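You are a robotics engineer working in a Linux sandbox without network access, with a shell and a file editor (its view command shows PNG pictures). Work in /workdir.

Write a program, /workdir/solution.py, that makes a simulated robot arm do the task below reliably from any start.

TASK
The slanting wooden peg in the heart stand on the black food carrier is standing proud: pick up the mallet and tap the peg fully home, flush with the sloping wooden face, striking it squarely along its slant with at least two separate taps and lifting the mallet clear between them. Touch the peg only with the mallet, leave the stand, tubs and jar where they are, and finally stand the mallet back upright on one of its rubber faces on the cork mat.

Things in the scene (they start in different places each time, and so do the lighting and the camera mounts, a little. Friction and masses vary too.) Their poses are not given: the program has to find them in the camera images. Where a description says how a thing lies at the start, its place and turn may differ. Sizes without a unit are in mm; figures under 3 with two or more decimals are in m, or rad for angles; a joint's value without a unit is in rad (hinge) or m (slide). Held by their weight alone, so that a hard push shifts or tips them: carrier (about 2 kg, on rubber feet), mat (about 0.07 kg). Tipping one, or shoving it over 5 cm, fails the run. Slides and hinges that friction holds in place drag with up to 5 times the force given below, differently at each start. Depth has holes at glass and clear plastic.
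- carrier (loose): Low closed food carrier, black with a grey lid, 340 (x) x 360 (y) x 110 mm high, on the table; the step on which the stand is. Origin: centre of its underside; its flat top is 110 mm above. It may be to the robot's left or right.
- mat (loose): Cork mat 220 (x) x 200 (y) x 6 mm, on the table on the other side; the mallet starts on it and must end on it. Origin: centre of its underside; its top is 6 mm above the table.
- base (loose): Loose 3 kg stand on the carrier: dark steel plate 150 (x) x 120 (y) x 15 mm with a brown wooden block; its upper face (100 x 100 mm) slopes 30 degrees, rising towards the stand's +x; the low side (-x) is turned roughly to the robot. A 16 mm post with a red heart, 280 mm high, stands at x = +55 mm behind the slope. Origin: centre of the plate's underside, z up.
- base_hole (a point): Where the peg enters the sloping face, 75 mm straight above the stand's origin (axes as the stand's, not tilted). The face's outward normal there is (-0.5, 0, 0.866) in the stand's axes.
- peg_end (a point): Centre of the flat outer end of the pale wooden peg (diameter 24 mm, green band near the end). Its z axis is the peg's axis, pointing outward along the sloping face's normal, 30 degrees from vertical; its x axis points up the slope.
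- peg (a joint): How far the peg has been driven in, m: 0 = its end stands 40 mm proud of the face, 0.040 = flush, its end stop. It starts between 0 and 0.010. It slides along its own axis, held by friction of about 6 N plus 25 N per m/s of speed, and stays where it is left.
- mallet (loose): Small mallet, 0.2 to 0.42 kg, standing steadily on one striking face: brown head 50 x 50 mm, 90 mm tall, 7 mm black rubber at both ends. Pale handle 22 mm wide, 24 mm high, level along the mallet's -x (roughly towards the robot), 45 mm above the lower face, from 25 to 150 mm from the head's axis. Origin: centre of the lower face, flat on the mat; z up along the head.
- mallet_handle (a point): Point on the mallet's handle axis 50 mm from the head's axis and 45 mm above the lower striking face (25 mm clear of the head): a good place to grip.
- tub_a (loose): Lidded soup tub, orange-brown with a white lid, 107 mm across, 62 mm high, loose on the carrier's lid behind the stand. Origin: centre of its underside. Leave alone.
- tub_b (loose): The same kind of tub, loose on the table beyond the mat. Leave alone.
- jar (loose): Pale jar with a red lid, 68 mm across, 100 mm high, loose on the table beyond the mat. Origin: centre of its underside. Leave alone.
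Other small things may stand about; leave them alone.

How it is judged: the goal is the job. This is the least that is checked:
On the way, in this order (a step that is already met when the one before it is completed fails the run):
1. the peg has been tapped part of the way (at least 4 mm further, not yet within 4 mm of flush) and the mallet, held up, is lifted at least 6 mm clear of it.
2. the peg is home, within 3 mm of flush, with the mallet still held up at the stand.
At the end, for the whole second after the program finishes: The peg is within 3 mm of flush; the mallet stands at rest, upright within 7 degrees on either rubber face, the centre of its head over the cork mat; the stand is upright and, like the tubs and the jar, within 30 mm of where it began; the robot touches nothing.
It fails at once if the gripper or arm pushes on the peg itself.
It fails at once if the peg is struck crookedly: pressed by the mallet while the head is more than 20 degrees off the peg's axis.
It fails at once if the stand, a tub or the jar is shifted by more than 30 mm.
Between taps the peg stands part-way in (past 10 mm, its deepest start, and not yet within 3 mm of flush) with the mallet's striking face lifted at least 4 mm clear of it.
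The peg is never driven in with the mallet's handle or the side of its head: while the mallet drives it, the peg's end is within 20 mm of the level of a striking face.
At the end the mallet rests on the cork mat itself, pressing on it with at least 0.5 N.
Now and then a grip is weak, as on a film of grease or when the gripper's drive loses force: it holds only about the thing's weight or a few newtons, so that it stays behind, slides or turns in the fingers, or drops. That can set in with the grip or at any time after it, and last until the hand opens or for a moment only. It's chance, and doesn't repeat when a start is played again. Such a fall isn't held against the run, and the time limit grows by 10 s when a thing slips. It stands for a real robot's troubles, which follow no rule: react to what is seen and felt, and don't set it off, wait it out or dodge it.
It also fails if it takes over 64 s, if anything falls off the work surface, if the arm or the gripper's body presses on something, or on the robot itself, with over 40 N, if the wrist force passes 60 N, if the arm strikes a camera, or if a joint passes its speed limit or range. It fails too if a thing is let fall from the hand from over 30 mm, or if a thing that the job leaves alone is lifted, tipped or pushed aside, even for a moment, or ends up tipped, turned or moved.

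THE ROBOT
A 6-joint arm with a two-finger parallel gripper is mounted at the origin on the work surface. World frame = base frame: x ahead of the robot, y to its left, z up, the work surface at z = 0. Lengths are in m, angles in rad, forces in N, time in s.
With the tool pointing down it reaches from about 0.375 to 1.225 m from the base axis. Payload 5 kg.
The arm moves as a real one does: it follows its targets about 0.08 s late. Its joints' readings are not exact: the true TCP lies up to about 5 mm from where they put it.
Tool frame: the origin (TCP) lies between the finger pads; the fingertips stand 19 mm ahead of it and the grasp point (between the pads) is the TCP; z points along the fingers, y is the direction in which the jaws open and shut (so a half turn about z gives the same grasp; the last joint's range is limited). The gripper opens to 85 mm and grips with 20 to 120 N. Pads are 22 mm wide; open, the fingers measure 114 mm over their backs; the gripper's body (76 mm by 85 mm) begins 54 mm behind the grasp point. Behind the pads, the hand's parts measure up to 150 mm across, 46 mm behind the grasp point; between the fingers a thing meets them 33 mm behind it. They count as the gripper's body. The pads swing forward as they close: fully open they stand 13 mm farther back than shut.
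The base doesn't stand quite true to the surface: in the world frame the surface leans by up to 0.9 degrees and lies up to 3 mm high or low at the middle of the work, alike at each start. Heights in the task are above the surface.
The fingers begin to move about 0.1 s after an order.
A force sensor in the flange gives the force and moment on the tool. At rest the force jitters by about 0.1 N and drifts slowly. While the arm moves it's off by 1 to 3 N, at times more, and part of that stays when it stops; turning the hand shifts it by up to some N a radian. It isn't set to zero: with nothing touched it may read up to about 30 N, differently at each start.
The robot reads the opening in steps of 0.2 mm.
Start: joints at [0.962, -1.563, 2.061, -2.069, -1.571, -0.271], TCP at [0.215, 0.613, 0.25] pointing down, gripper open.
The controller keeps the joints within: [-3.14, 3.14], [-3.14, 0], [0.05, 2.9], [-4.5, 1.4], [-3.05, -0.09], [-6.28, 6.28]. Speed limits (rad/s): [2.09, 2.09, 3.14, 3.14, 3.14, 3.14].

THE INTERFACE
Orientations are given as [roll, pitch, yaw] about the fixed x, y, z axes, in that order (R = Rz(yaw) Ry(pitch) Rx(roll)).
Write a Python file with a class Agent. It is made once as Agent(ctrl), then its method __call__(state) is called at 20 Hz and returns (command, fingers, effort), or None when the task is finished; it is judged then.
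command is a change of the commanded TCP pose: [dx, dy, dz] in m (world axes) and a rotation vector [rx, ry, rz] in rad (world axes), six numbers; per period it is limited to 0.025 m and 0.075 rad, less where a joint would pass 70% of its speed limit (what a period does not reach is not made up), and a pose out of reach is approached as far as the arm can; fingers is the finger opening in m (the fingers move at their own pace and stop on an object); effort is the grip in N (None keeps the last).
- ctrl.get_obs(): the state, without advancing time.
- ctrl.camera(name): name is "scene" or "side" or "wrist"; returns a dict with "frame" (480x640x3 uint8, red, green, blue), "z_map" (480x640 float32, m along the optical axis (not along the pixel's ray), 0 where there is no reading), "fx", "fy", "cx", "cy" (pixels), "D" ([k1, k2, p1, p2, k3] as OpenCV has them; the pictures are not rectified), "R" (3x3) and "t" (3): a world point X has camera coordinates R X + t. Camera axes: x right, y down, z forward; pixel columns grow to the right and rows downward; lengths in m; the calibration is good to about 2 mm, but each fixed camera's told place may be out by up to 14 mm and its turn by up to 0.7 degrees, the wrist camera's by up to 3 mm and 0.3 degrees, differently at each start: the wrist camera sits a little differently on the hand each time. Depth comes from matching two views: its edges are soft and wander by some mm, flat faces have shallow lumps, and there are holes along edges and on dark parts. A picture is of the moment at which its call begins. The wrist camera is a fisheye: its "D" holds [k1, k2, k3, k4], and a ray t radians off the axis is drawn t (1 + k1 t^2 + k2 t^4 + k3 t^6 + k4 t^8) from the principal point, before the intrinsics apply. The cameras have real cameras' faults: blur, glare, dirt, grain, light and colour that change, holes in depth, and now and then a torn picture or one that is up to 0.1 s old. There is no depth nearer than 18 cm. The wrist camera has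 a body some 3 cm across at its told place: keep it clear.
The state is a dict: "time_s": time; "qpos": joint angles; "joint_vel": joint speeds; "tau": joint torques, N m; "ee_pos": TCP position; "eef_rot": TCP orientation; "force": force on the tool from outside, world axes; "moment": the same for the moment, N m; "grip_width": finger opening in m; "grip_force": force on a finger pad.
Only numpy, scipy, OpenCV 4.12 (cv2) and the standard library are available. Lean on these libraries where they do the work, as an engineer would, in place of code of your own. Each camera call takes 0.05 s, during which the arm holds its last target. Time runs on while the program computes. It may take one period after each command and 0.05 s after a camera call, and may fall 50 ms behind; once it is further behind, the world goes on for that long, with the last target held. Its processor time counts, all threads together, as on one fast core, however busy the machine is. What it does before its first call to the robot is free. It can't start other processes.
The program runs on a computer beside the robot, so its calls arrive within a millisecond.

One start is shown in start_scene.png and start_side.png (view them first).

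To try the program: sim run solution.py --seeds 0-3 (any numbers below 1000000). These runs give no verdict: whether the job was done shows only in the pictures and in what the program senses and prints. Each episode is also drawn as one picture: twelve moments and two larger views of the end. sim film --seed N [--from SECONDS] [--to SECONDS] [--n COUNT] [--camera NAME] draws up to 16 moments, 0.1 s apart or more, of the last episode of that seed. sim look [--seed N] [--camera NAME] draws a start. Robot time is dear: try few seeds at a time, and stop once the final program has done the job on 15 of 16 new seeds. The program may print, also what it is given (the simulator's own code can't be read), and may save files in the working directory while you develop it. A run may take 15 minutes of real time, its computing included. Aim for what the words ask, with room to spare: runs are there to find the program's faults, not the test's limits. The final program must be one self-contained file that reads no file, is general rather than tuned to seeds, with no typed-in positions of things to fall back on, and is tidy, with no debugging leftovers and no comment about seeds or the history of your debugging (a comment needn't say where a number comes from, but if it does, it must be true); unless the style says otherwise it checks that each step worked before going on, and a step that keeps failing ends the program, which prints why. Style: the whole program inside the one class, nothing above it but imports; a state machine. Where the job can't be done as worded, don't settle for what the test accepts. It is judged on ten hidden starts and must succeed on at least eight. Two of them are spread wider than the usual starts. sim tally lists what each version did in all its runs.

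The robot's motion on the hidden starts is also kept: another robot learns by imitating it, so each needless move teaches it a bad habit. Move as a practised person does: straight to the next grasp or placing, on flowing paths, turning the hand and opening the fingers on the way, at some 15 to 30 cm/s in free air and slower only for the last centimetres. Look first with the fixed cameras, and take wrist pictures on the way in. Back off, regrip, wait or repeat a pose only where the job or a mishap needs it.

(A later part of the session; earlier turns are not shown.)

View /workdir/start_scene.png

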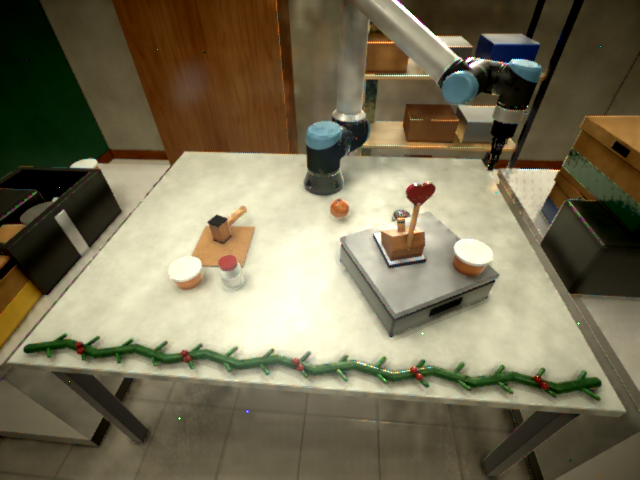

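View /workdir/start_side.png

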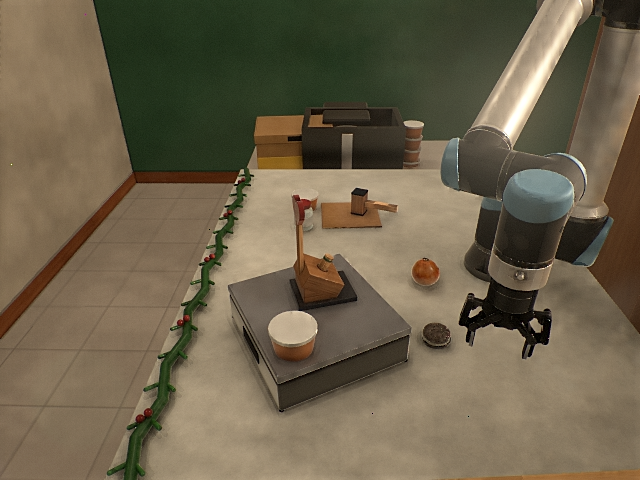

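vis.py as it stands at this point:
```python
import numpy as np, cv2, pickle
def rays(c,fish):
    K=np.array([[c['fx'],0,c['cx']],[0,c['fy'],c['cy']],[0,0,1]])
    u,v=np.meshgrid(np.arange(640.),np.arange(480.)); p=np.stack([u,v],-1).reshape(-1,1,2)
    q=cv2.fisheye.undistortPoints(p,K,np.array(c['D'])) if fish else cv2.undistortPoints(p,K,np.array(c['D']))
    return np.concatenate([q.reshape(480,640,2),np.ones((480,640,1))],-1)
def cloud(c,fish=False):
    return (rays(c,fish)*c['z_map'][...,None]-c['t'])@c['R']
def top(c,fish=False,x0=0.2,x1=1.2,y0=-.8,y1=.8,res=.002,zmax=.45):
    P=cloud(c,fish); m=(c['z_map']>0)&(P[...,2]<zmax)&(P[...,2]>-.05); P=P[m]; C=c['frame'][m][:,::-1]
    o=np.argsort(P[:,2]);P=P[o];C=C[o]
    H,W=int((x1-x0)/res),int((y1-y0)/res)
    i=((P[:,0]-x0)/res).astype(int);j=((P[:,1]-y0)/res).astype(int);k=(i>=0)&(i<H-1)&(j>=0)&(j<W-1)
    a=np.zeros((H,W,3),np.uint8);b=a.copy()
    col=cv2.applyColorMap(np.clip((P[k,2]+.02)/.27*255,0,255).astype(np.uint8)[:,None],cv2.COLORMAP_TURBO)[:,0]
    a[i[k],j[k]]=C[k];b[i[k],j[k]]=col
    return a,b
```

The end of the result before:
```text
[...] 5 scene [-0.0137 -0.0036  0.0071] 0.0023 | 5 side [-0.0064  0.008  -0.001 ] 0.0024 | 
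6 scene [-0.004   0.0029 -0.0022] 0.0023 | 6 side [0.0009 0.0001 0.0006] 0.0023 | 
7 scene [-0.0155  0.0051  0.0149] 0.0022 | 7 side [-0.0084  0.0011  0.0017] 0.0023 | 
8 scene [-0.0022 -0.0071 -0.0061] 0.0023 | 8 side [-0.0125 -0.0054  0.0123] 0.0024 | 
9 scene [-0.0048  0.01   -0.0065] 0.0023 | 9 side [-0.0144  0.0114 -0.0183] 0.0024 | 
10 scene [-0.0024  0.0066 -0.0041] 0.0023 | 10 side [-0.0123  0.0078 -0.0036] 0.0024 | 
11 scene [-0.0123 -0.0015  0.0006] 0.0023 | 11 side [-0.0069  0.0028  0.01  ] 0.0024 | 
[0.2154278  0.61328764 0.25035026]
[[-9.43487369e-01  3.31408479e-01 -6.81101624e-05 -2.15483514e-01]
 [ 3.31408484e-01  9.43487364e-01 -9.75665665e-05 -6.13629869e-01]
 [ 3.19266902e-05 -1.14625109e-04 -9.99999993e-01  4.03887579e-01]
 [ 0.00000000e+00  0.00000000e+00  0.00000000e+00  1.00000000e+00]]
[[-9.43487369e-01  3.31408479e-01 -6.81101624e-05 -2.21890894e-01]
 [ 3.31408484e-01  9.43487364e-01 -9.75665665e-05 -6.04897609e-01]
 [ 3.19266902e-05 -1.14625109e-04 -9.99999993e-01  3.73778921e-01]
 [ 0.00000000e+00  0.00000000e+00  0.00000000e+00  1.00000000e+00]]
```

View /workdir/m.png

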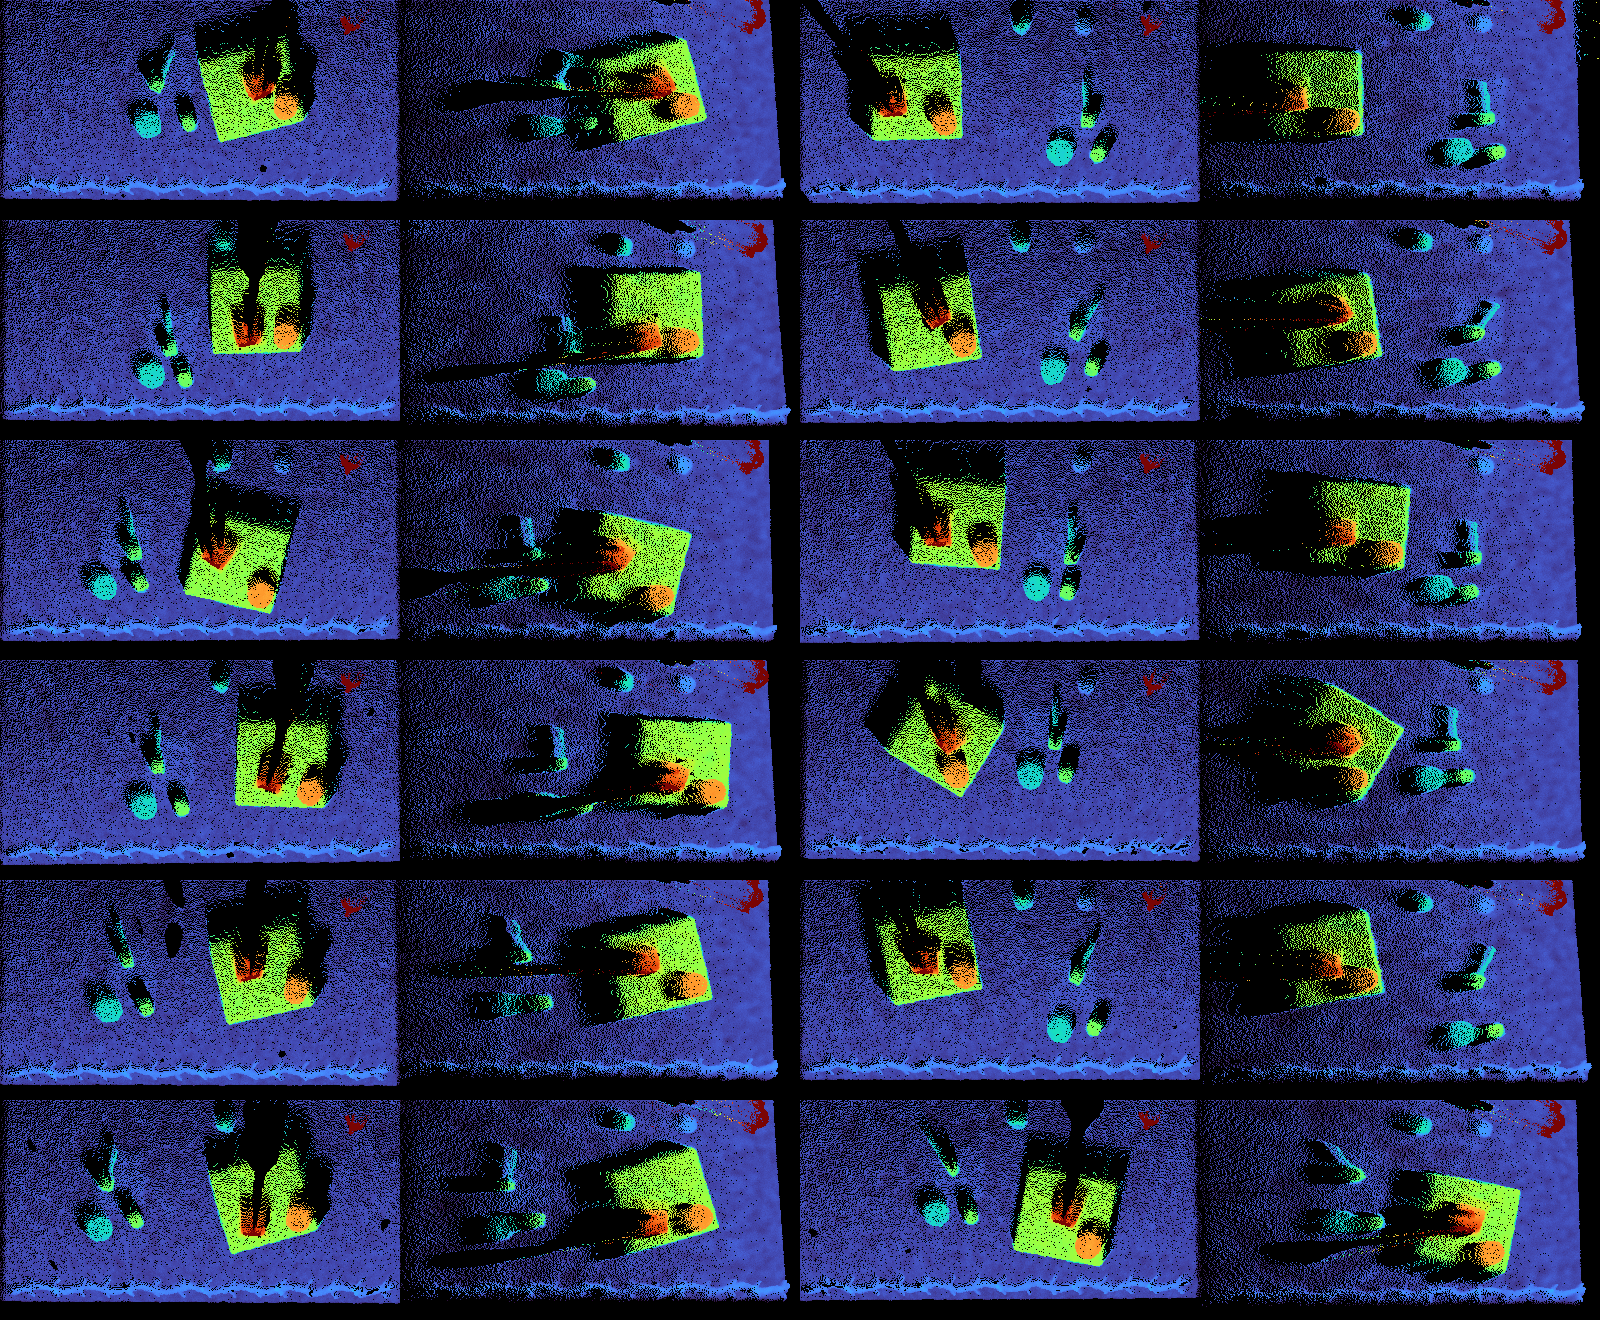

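```bash
cd /workdir; cat > ex1.py <<'E'
import numpy as np, pickle, time
from scipy.spatial.transform import Rotation as Ro
def ori(yaw,tilt=0): return Ro.from_euler('z',yaw)*Ro.from_euler('y',-tilt)*Ro.from_euler('x',np.pi)
class Agent:
    def __init__(s,ctrl): s.c=ctrl; s.g=None; s.L=[]; s.P=[]; s.f=.085
    def go(s,p,r,T,pics=()):
        p0,r0=s.p,s.r; rv=(r*r0.inv()).as_rotvec(); n=int(T/.05)
        for i in range(1,n+1):
            u=i/n;u=u*u*(3-2*u)
            pn=p0+(np.array(p)-p0)*u;rn=Ro.from_rotvec(rv*u)*r0
            c=np.r_[pn-s.p,(rn*s.r.inv()).as_rotvec()];s.p,s.r=pn,rn
            yield c
            if i in pics: s.pic()
    def pic(s,n='wrist'): s.P.append((n,s.c.get_obs(),s.c.camera(n)))
    def wait(s,n):
        for i in range(n): yield np.zeros(6)
    def run(s):
        yield from s.go([.5,.3,.25],ori(.1),2,(30,35)); yield from s.wait(5); s.pic()
        yield from s.go([.57,.29,.17],ori(.05),1); yield from s.wait(5); s.pic()
        yield from s.go([.45,-.25,.33],ori(0,.3),3,(45,)); yield from s.wait(5); s.pic()
        yield from s.go([.44,-.42,.31],ori(0,.52),1.5); yield from s.wait(5); s.pic();s.pic('scene');s.pic('side')
        pickle.dump((s.L,s.P),open('data/ex1.pkl','wb'))
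    def __call__(s,st):
        if s.g is None: s.p=np.array(st['ee_pos']);s.r=Ro.from_euler('xyz',st['eef_rot']);s.g=s.run()
        s.L.append((st,s.p))
        c=next(s.g,None)
        return None if c is None else (c,s.f,None)
E
sim run ex1.py --seeds 1
python3 -c "
from vis import *
L,P=pickle.load(open('data/ex1.pkl','rb'))
R=[np.hstack([c['frame'][...,::-1],cv2.applyColorMap((c['z_map']*500).clip(0,255).astype(np.uint8),cv2.COLORMAP_TURBO)]) for n,st,c in P[1:7]]
cv2.imwrite('m.png',np.vstack([np.hstack(R[2*k:2*k+2]) for k in range(3)]))
for st,p in L[::4]: print(round(st['time_s'],3),(st['ee_pos']-p).round(4),st['force'].round(1),st['moment'].round(2),st['qpos'].round(2))
"
```

View /workdir/m.png

```text
seed 1: ran (10.25 s)
  peaks (forces smoothed over 0.04 s; joint_speed as a share of its limit): {'wrist_N': 3.52, 'joint_speed': 0.32}
seed 1 drawn, picture: /workdir/pics/film_13_1.png
1 run
0.0 [0. 0. 0.] [ 1.1 -7.2 -3.2] [-0.07  0.03 -0.08] [ 0.96 -1.56  2.06 -2.07 -1.57 -0.27]
0.2 [-0.0042  0.0046  0.    ] [ 0.4 -6.2 -2.9] [ 0.01  0.11 -0.08] [ 0.95 -1.57  2.07 -2.07 -1.57 -0.26]
0.4 [-0.0086  0.0095  0.    ] [ 0.3 -7.  -1.8] [-0.01  0.1  -0.08] [ 0.91 -1.59  2.09 -2.07 -1.57 -0.24]
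0.6 [-0.0118  0.0131  0.    ] [-0.4 -6.5 -3.2] [-0.02  0.1  -0.09] [ 0.84 -1.62  2.11 -2.07 -1.57 -0.19]
0.8 [-0.0138  0.0153  0.    ] [-1.6 -8.6 -2.9] [-0.04  0.08 -0.11] [ 0.75 -1.65  2.14 -2.07 -1.57 -0.14]
1.0 [-0.0146  0.0163  0.0001] [-1.8 -8.7 -1.5] [-0.05  0.08 -0.11] [ 0.64 -1.68  2.17 -2.06 -1.57 -0.08]
1.2 [-0.0143  0.0159  0.0001] [-2.7 -8.1 -4.1] [-0.06  0.06 -0.12] [ 0.53 -1.7   2.18 -2.06 -1.57 -0.03]
1.4 [-0.0128  0.0143  0.    ] [-2.3 -7.4 -3.9] [-0.07  0.04 -0.13] [ 0.42 -1.7   2.19 -2.06 -1.57  0.03]
1.65 [-0.0094  0.0104  0.    ] [-6.4 -5.  -3.7] [ 0.07  0.19 -0.13] [ 0.33 -1.7   2.18 -2.06 -1.57  0.08]
1.9 [-0.0042  0.0047  0.    ] [-5.7 -6.2 -2.2] [ 0.12  0.21 -0.14] [ 0.27 -1.69  2.18 -2.06 -1.57  0.12]
2.1 [-0.0012  0.0014  0.    ] [-4.7 -8.  -3.4] [-0.13 -0.   -0.13] [ 0.24 -1.68  2.17 -2.06 -1.57  0.14]
2.3 [ 0. -0. -0.] [-5.3 -7.3 -3.5] [-0.02  0.09 -0.14] [ 0.24 -1.68  2.17 -2.06 -1.57  0.14]
2.55 [-0.0026  0.0004  0.0032] [-6.2 -7.1 -3. ] [-0.01  0.17 -0.14] [ 0.24 -1.68  2.17 -2.07 -1.57  0.14]
2.75 [-0.0061  0.0009  0.0072] [-5.9 -7.8 -1.4] [-0.02  0.12 -0.14] [ 0.23 -1.65  2.17 -2.1  -1.57  0.14]
2.95 [-0.0072  0.0011  0.0084] [-7.1 -8.  -2.8] [-0.03  0.09 -0.14] [ 0.22 -1.6   2.17 -2.15 -1.57  0.14]
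3.15 [-0.006   0.0008  0.0068] [-5.  -7.3 -2.7] [-0.03  0.05 -0.14] [ 0.2  -1.54  2.17 -2.19 -1.57  0.14]
3.35 [-0.0025  0.0003  0.0027] [-6.2 -8.3 -4. ] [-0.04  0.01 -0.14] [ 0.2  -1.5   2.16 -2.23 -1.57  0.14]
3.55 [-0.     -0.     -0.0001] [-5.4 -7.1 -3.1] [-0.02  0.08 -0.14] [ 0.2  -1.5   2.16 -2.23 -1.57  0.15]
3.8 [ 0.0003  0.0014 -0.0004] [-5.1 -6.7 -3.4] [ 0.04  0.06 -0.13] [ 0.19 -1.5   2.16 -2.23 -1.57  0.14]
4.0 [ 0.0013  0.0058 -0.0018] [-5.9 -6.4 -4.1] [ 0.04  0.08 -0.14] [ 0.18 -1.51  2.17 -2.24 -1.57  0.13]
4.2 [ 0.0021  0.0096 -0.0029] [-5.7 -7.4 -3.4] [ 0.05  0.1  -0.14] [ 0.15 -1.54  2.19 -2.24 -1.57  0.1 ]
4.4 [ 0.0029  0.0127 -0.0038] [-6.  -6.2 -1.8] [ 0.04  0.14 -0.14] [ 0.1  -1.59  2.23 -2.24 -1.57  0.05]
4.6 [ 0.0034  0.0152 -0.0045] [-4.4 -7.6 -2.2] [ 0.03  0.19 -0.14] [ 0.03 -1.65  2.26 -2.24 -1.57 -0.01]
4.8 [ 0.0039  0.017  -0.005 ] [-6.  -7.1 -2.7] [ 0.03  0.24 -0.14] [-0.06 -1.72  2.3  -2.23 -1.56 -0.1 ]
5.0 [ 0.0041  0.0181 -0.0053] [-7.2 -8.  -2.4] [ 0.02  0.31 -0.14] [-0.17 -1.79  2.33 -2.22 -1.55 -0.2 ]
5.2 [ 0.0043  0.0186 -0.0055] [-6.9 -6.9 -3.4] [ 0.02  0.36 -0.14] [-0.29 -1.86  2.36 -2.2  -1.53 -0.32]
5.4 [ 0.0042  0.0185 -0.0054] [-7.1 -8.1 -5.2] [ 0.01  0.43 -0.14] [-0.43 -1.92  2.37 -2.17 -1.5  -0.44]
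5.6 [ 0.004   0.0176 -0.0052] [-6.4 -5.8 -4.9] [-0.    0.49 -0.15] [-0.56 -1.97  2.37 -2.14 -1.46 -0.57]
5.8 [ 0.0037  0.0161 -0.0047] [-6.2 -7.1 -4.5] [-0.01  0.54 -0.15] [-0.69 -1.99  2.36 -2.12 -1.43 -0.69]
6.05 [ 0.0023  0.0097 -0.0027] [-5.4 -5.6 -3.7] [ 0.33  0.51 -0.07] [-0.81 -2.01  2.35 -2.09 -1.39 -0.8 ]
6.25 [ 0.0025  0.0111 -0.0033] [-6.8 -6.1 -3.1] [-0.02  0.63 -0.16] [-0.88 -2.01  2.33 -2.07 -1.36 -0.87]
6.45 [ 0.0017  0.0075 -0.0022] [-6.3 -7.6 -5. ] [-0.03  0.67 -0.16] [-0.95 -2.    2.31 -2.05 -1.34 -0.93]
6.65 [ 0.0008  0.0033 -0.001 ] [-7.  -8.1 -4.2] [-0.04  0.69 -0.16] [-0.98 -2.    2.3  -2.04 -1.32 -0.96]
6.85 [-0. -0.  0.] [-6.9 -7.  -4.4] [ 0.01  0.68 -0.15] [-0.99 -1.99  2.3  -2.04 -1.32 -0.97]
7.1 [0.     0.0005 0.0001] [-6.8 -6.7 -4.3] [ 0.06  0.67 -0.14] [-0.99 -1.99  2.3  -2.04 -1.32 -0.97]
7.3 [0.0004 0.0056 0.0007] [-7.1 -7.5 -4.9] [ 0.11  0.67 -0.13] [-1.01 -1.99  2.3  -2.05 -1.31 -0.99]
7.5 [0.0006 0.0093 0.0011] [-7.  -7.3 -3.2] [ 0.08  0.73 -0.13] [-1.05 -1.97  2.3  -2.07 -1.28 -1.03]
7.7 [0.0007 0.0114 0.0014] [-7.6 -7.7 -4.1] [ 0.07  0.8  -0.15] [-1.11 -1.95  2.3  -2.1  -1.24 -1.08]
7.9 [0.0007 0.0117 0.0014] [-7.8 -7.1 -4.4] [ 0.05  0.89 -0.15] [-1.17 -1.91  2.29 -2.13 -1.19 -1.13]
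8.1 [0.0006 0.0104 0.0012] [-8.6 -6.8 -4.5] [ 0.02  0.98 -0.17] [-1.22 -1.87  2.28 -2.15 -1.14 -1.18]
8.3 [0.0004 0.0074 0.0008] [-8.6 -6.3 -4.3] [ 0.    1.04 -0.18] [-1.26 -1.83  2.27 -2.17 -1.1  -1.22]
8.5 [0.0001 0.0027 0.0002] [-7.5 -7.7 -5.7] [-0.03  1.09 -0.19] [-1.28 -1.81  2.26 -2.19 -1.08 -1.24]
8.7 [-0.     -0.0001 -0.0001] [-7.8 -7.  -5.4] [ 0.05  1.08 -0.15] [-1.28 -1.8   2.26 -2.19 -1.07 -1.24]
```

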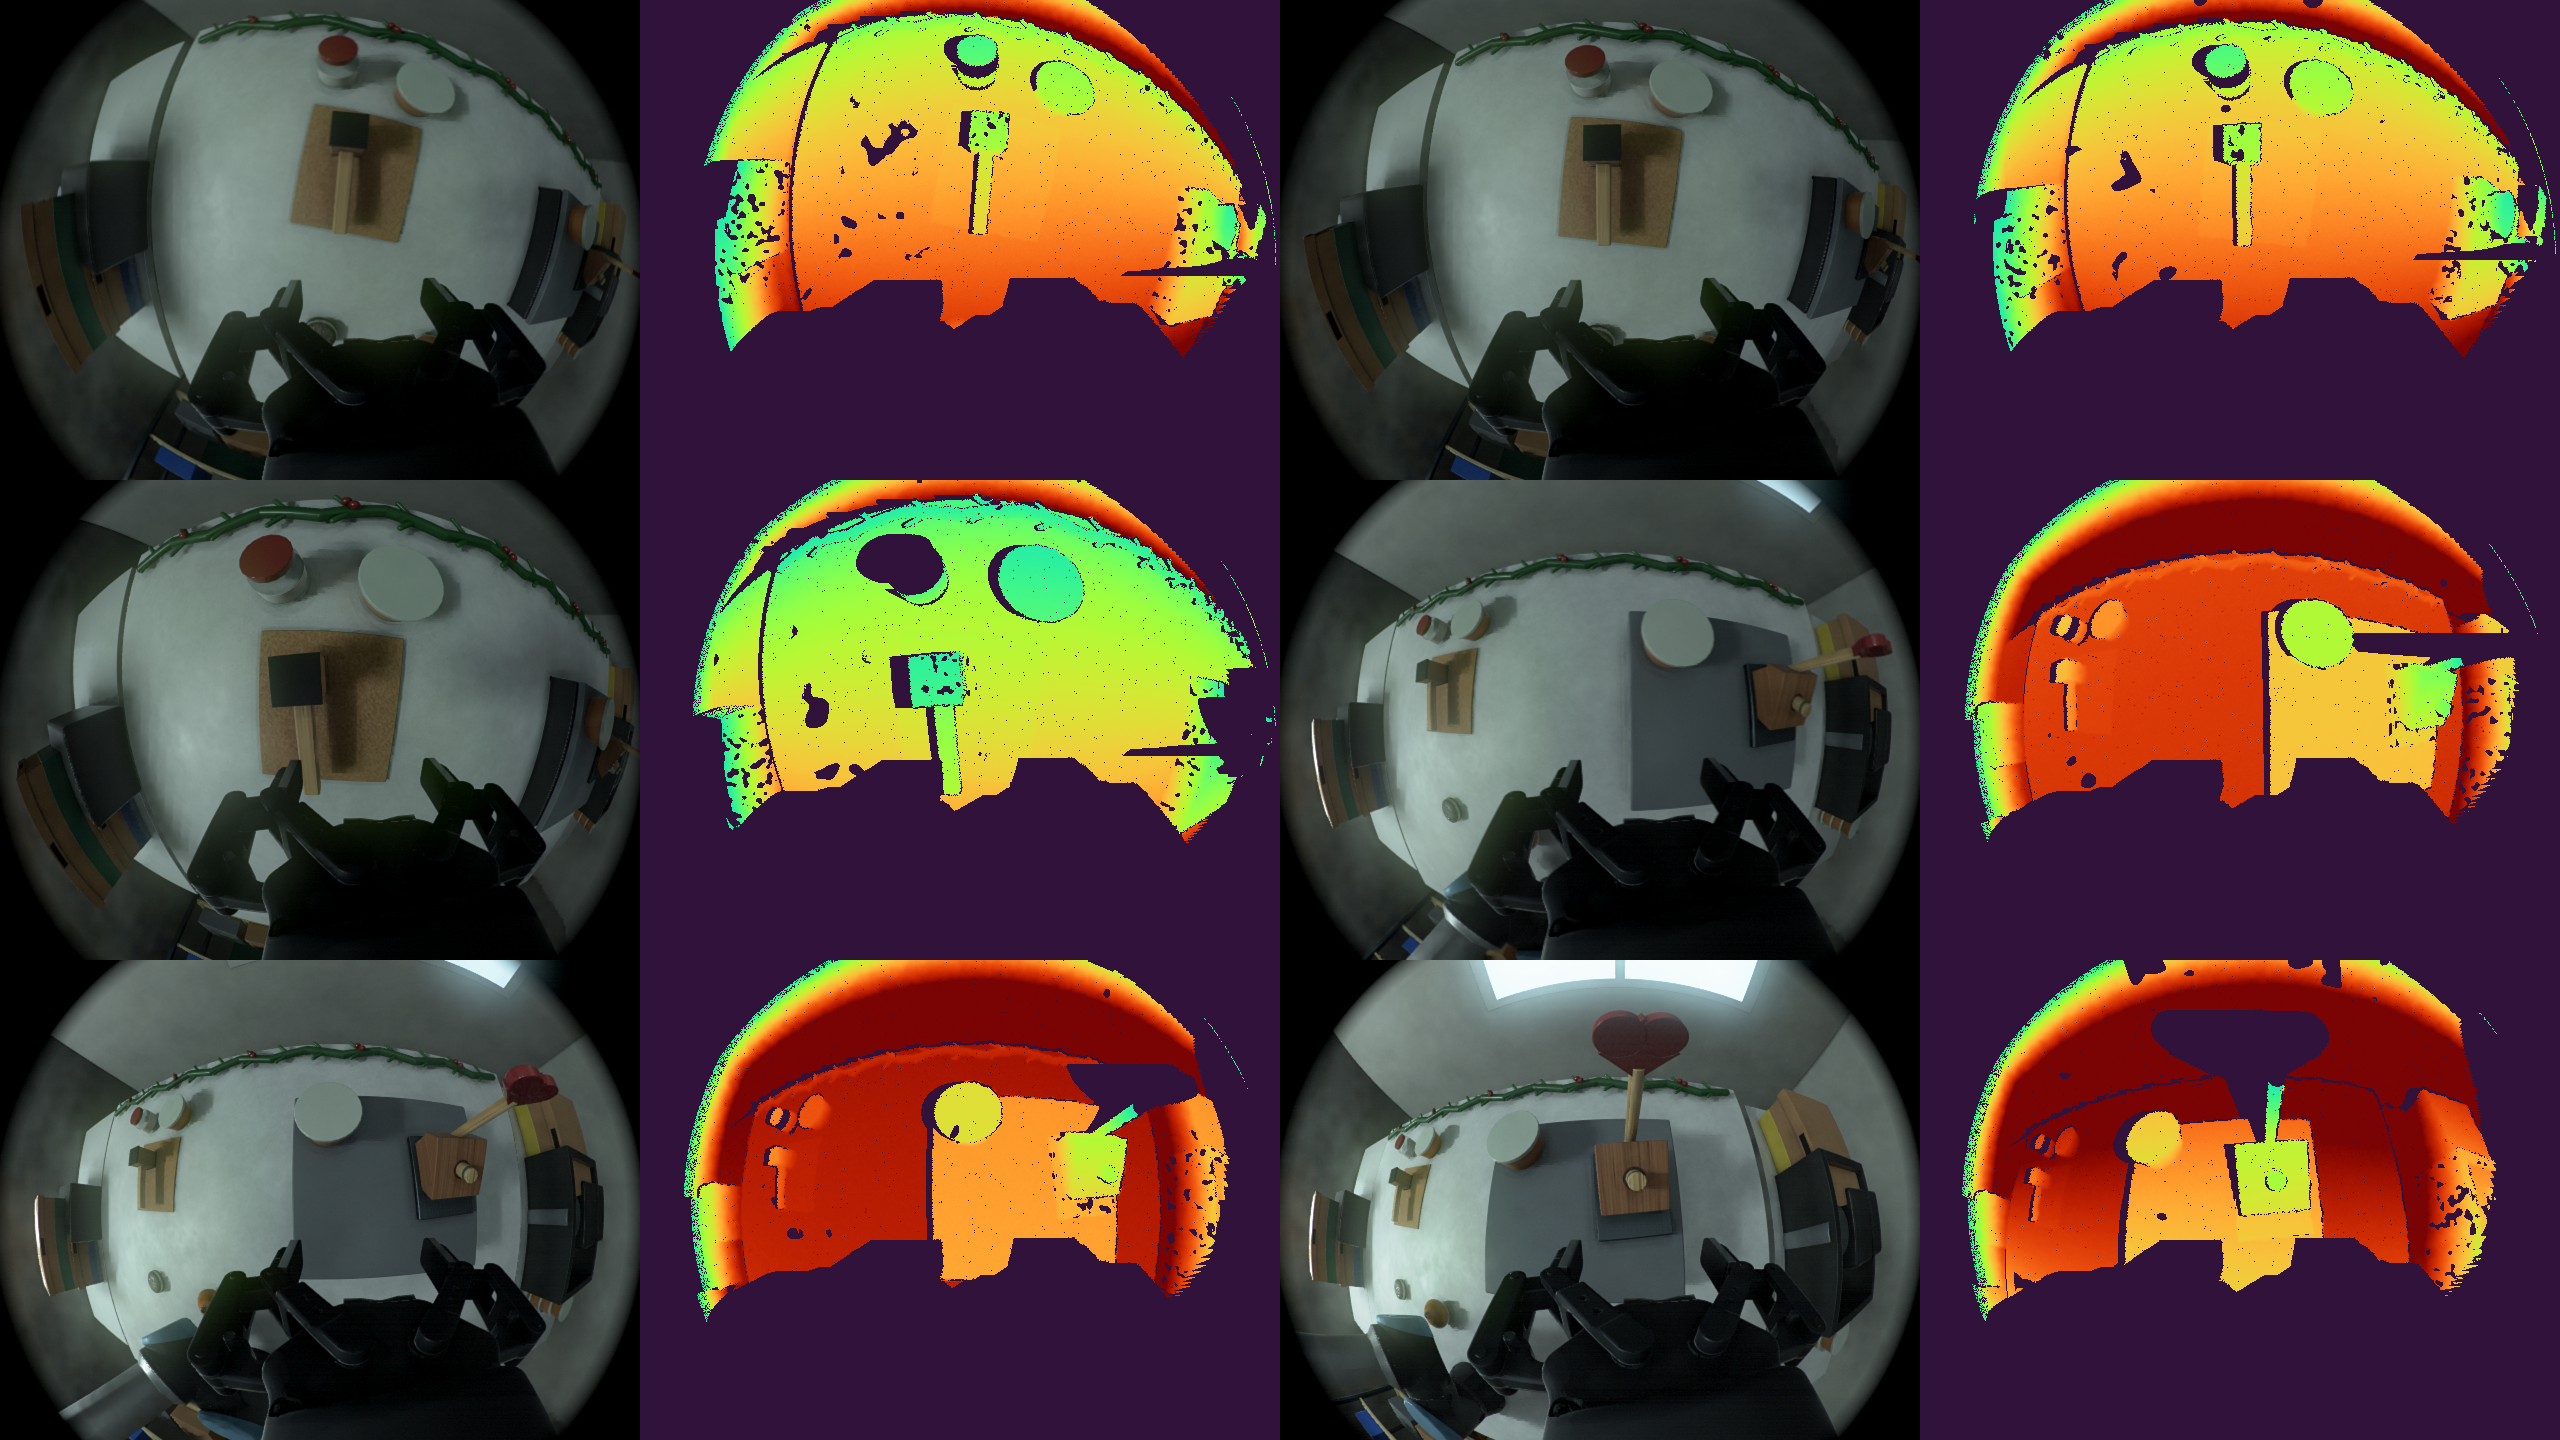

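```bash
cd /workdir; cat > t2.py <<'E'
from vis import *
L,P=pickle.load(open('data/ex1.pkl','rb'))
def plot(X,Y,C,x0,y0,sc=1600,S=640):
    im=np.zeros((S,S,3),np.uint8)+255
    for g in np.arange(0,S/sc,.05): im[:,int(g*sc)]=200; im[S-1-int(g*sc)]=200
    i=S-1-((Y-y0)*sc).astype(int);j=((X-x0)*sc).astype(int);k=(i>=0)&(i<S-1)&(j>=0)&(j<S-1)
    for a in(0,1):
        for b in(0,1): im[i[k]+a,j[k]+b]=C
    return im
rows=[]
d=pickle.load(open('data/s1.pkl','rb'))
for c,f in[(P[5][2],1),(P[6][2],1),(d['scene'][0],0)]:
    Q=cloud(c,f)[c['z_map']>0];Q=Q[(abs(Q[:,0]-.53)<.12)&(abs(Q[:,1]+.45)<.09)&(Q[:,2]>.09)]
    U=Q[Q[:,2]>.135]
    rows.append(np.hstack([plot(Q[:,0],Q[:,2],0,.35,.05),plot(Q[:,1],Q[:,2],0,-.65,.05),plot(U[:,0],U[:,1],0,.35,-.65)]))
cv2.imwrite('m.png',np.vstack(rows))
for i in(0,1,2,3,5,6):
    c=P[i][2];Q=cloud(c,1)[c['z_map']>0];A=np.c_[Q[:,:2],np.ones(len(Q))];m=(abs(Q[:,0]-.55)<.3)&(abs(Q[:,1])<.6);k=m&(abs(Q[:,2])<.02)
    for t in(.01,.005,.003):
        w=np.linalg.lstsq(A[k],Q[k,2],rcond=None)[0];k=m&(abs(Q[:,2]-A@w)<t)
    print(w.round(4),(Q[k,2]-A[k]@w).std())
    h=Q[:,2]-A@w; T=Q[(abs(h-.096)<.004)&(abs(Q[:,0]-.63)<.05)&(abs(Q[:,1]-.32)<.07)]
    if len(T):print(len(T),cv2.minAreaRect(T[:,:2].astype(np.float32)*1000),T[:,2].mean())
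cv2.imwrite('m2.png',np.hstack([cv2.resize(P[5][2]['frame'][90:290,370:570,::-1],None,fx=4,fy=4),cv2.resize(P[6][2]['frame'][120:320,260:460,::-1],None,fx=4,fy=4)]))
E
python3 t2.py
```

View /workdir/m.png

View /workdir/m2.png

```text
[-0.0107  0.0016  0.0032] 0.0009502097468688972
861 ((622.58349609375, 352.55084228515625), (51.93448257446289, 50.95100784301758), 4.493693828582764) 0.09263389240154966
[-0.011   0.0022  0.0034] 0.0009522523518079876
1112 ((621.9208374023438, 352.45037841796875), (51.21034622192383, 49.87976837158203), 5.148351192474365) 0.09276231666838378
[-0.0112  0.0025  0.0035] 0.0009600047055813382
1074 ((622.2599487304688, 353.5663146972656), (51.200687408447266, 47.534420013427734), 6.4126057624816895) 0.09290352001645089
[-0.0166  0.003   0.0081] 0.0010581446360413969
2249 ((622.5418090820312, 353.07342529296875), (50.155235290527344, 50.12071990966797), 5.386998176574707) 0.09367431040280111
[-0.009   0.0053  0.0018] 0.0010758689934533831
118 ((627.5326538085938, 356.4295654296875), (46.1177864074707, 54.92838668823242), 3.940535068511963) 0.0932894939435516
[-0.0084  0.0057  0.0028] 0.0011150482261619845
71 ((624.4154052734375, 356.8885803222656), (55.29154586791992, 46.74534606933594), 86.57205200195312) 0.09449603031146318
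```

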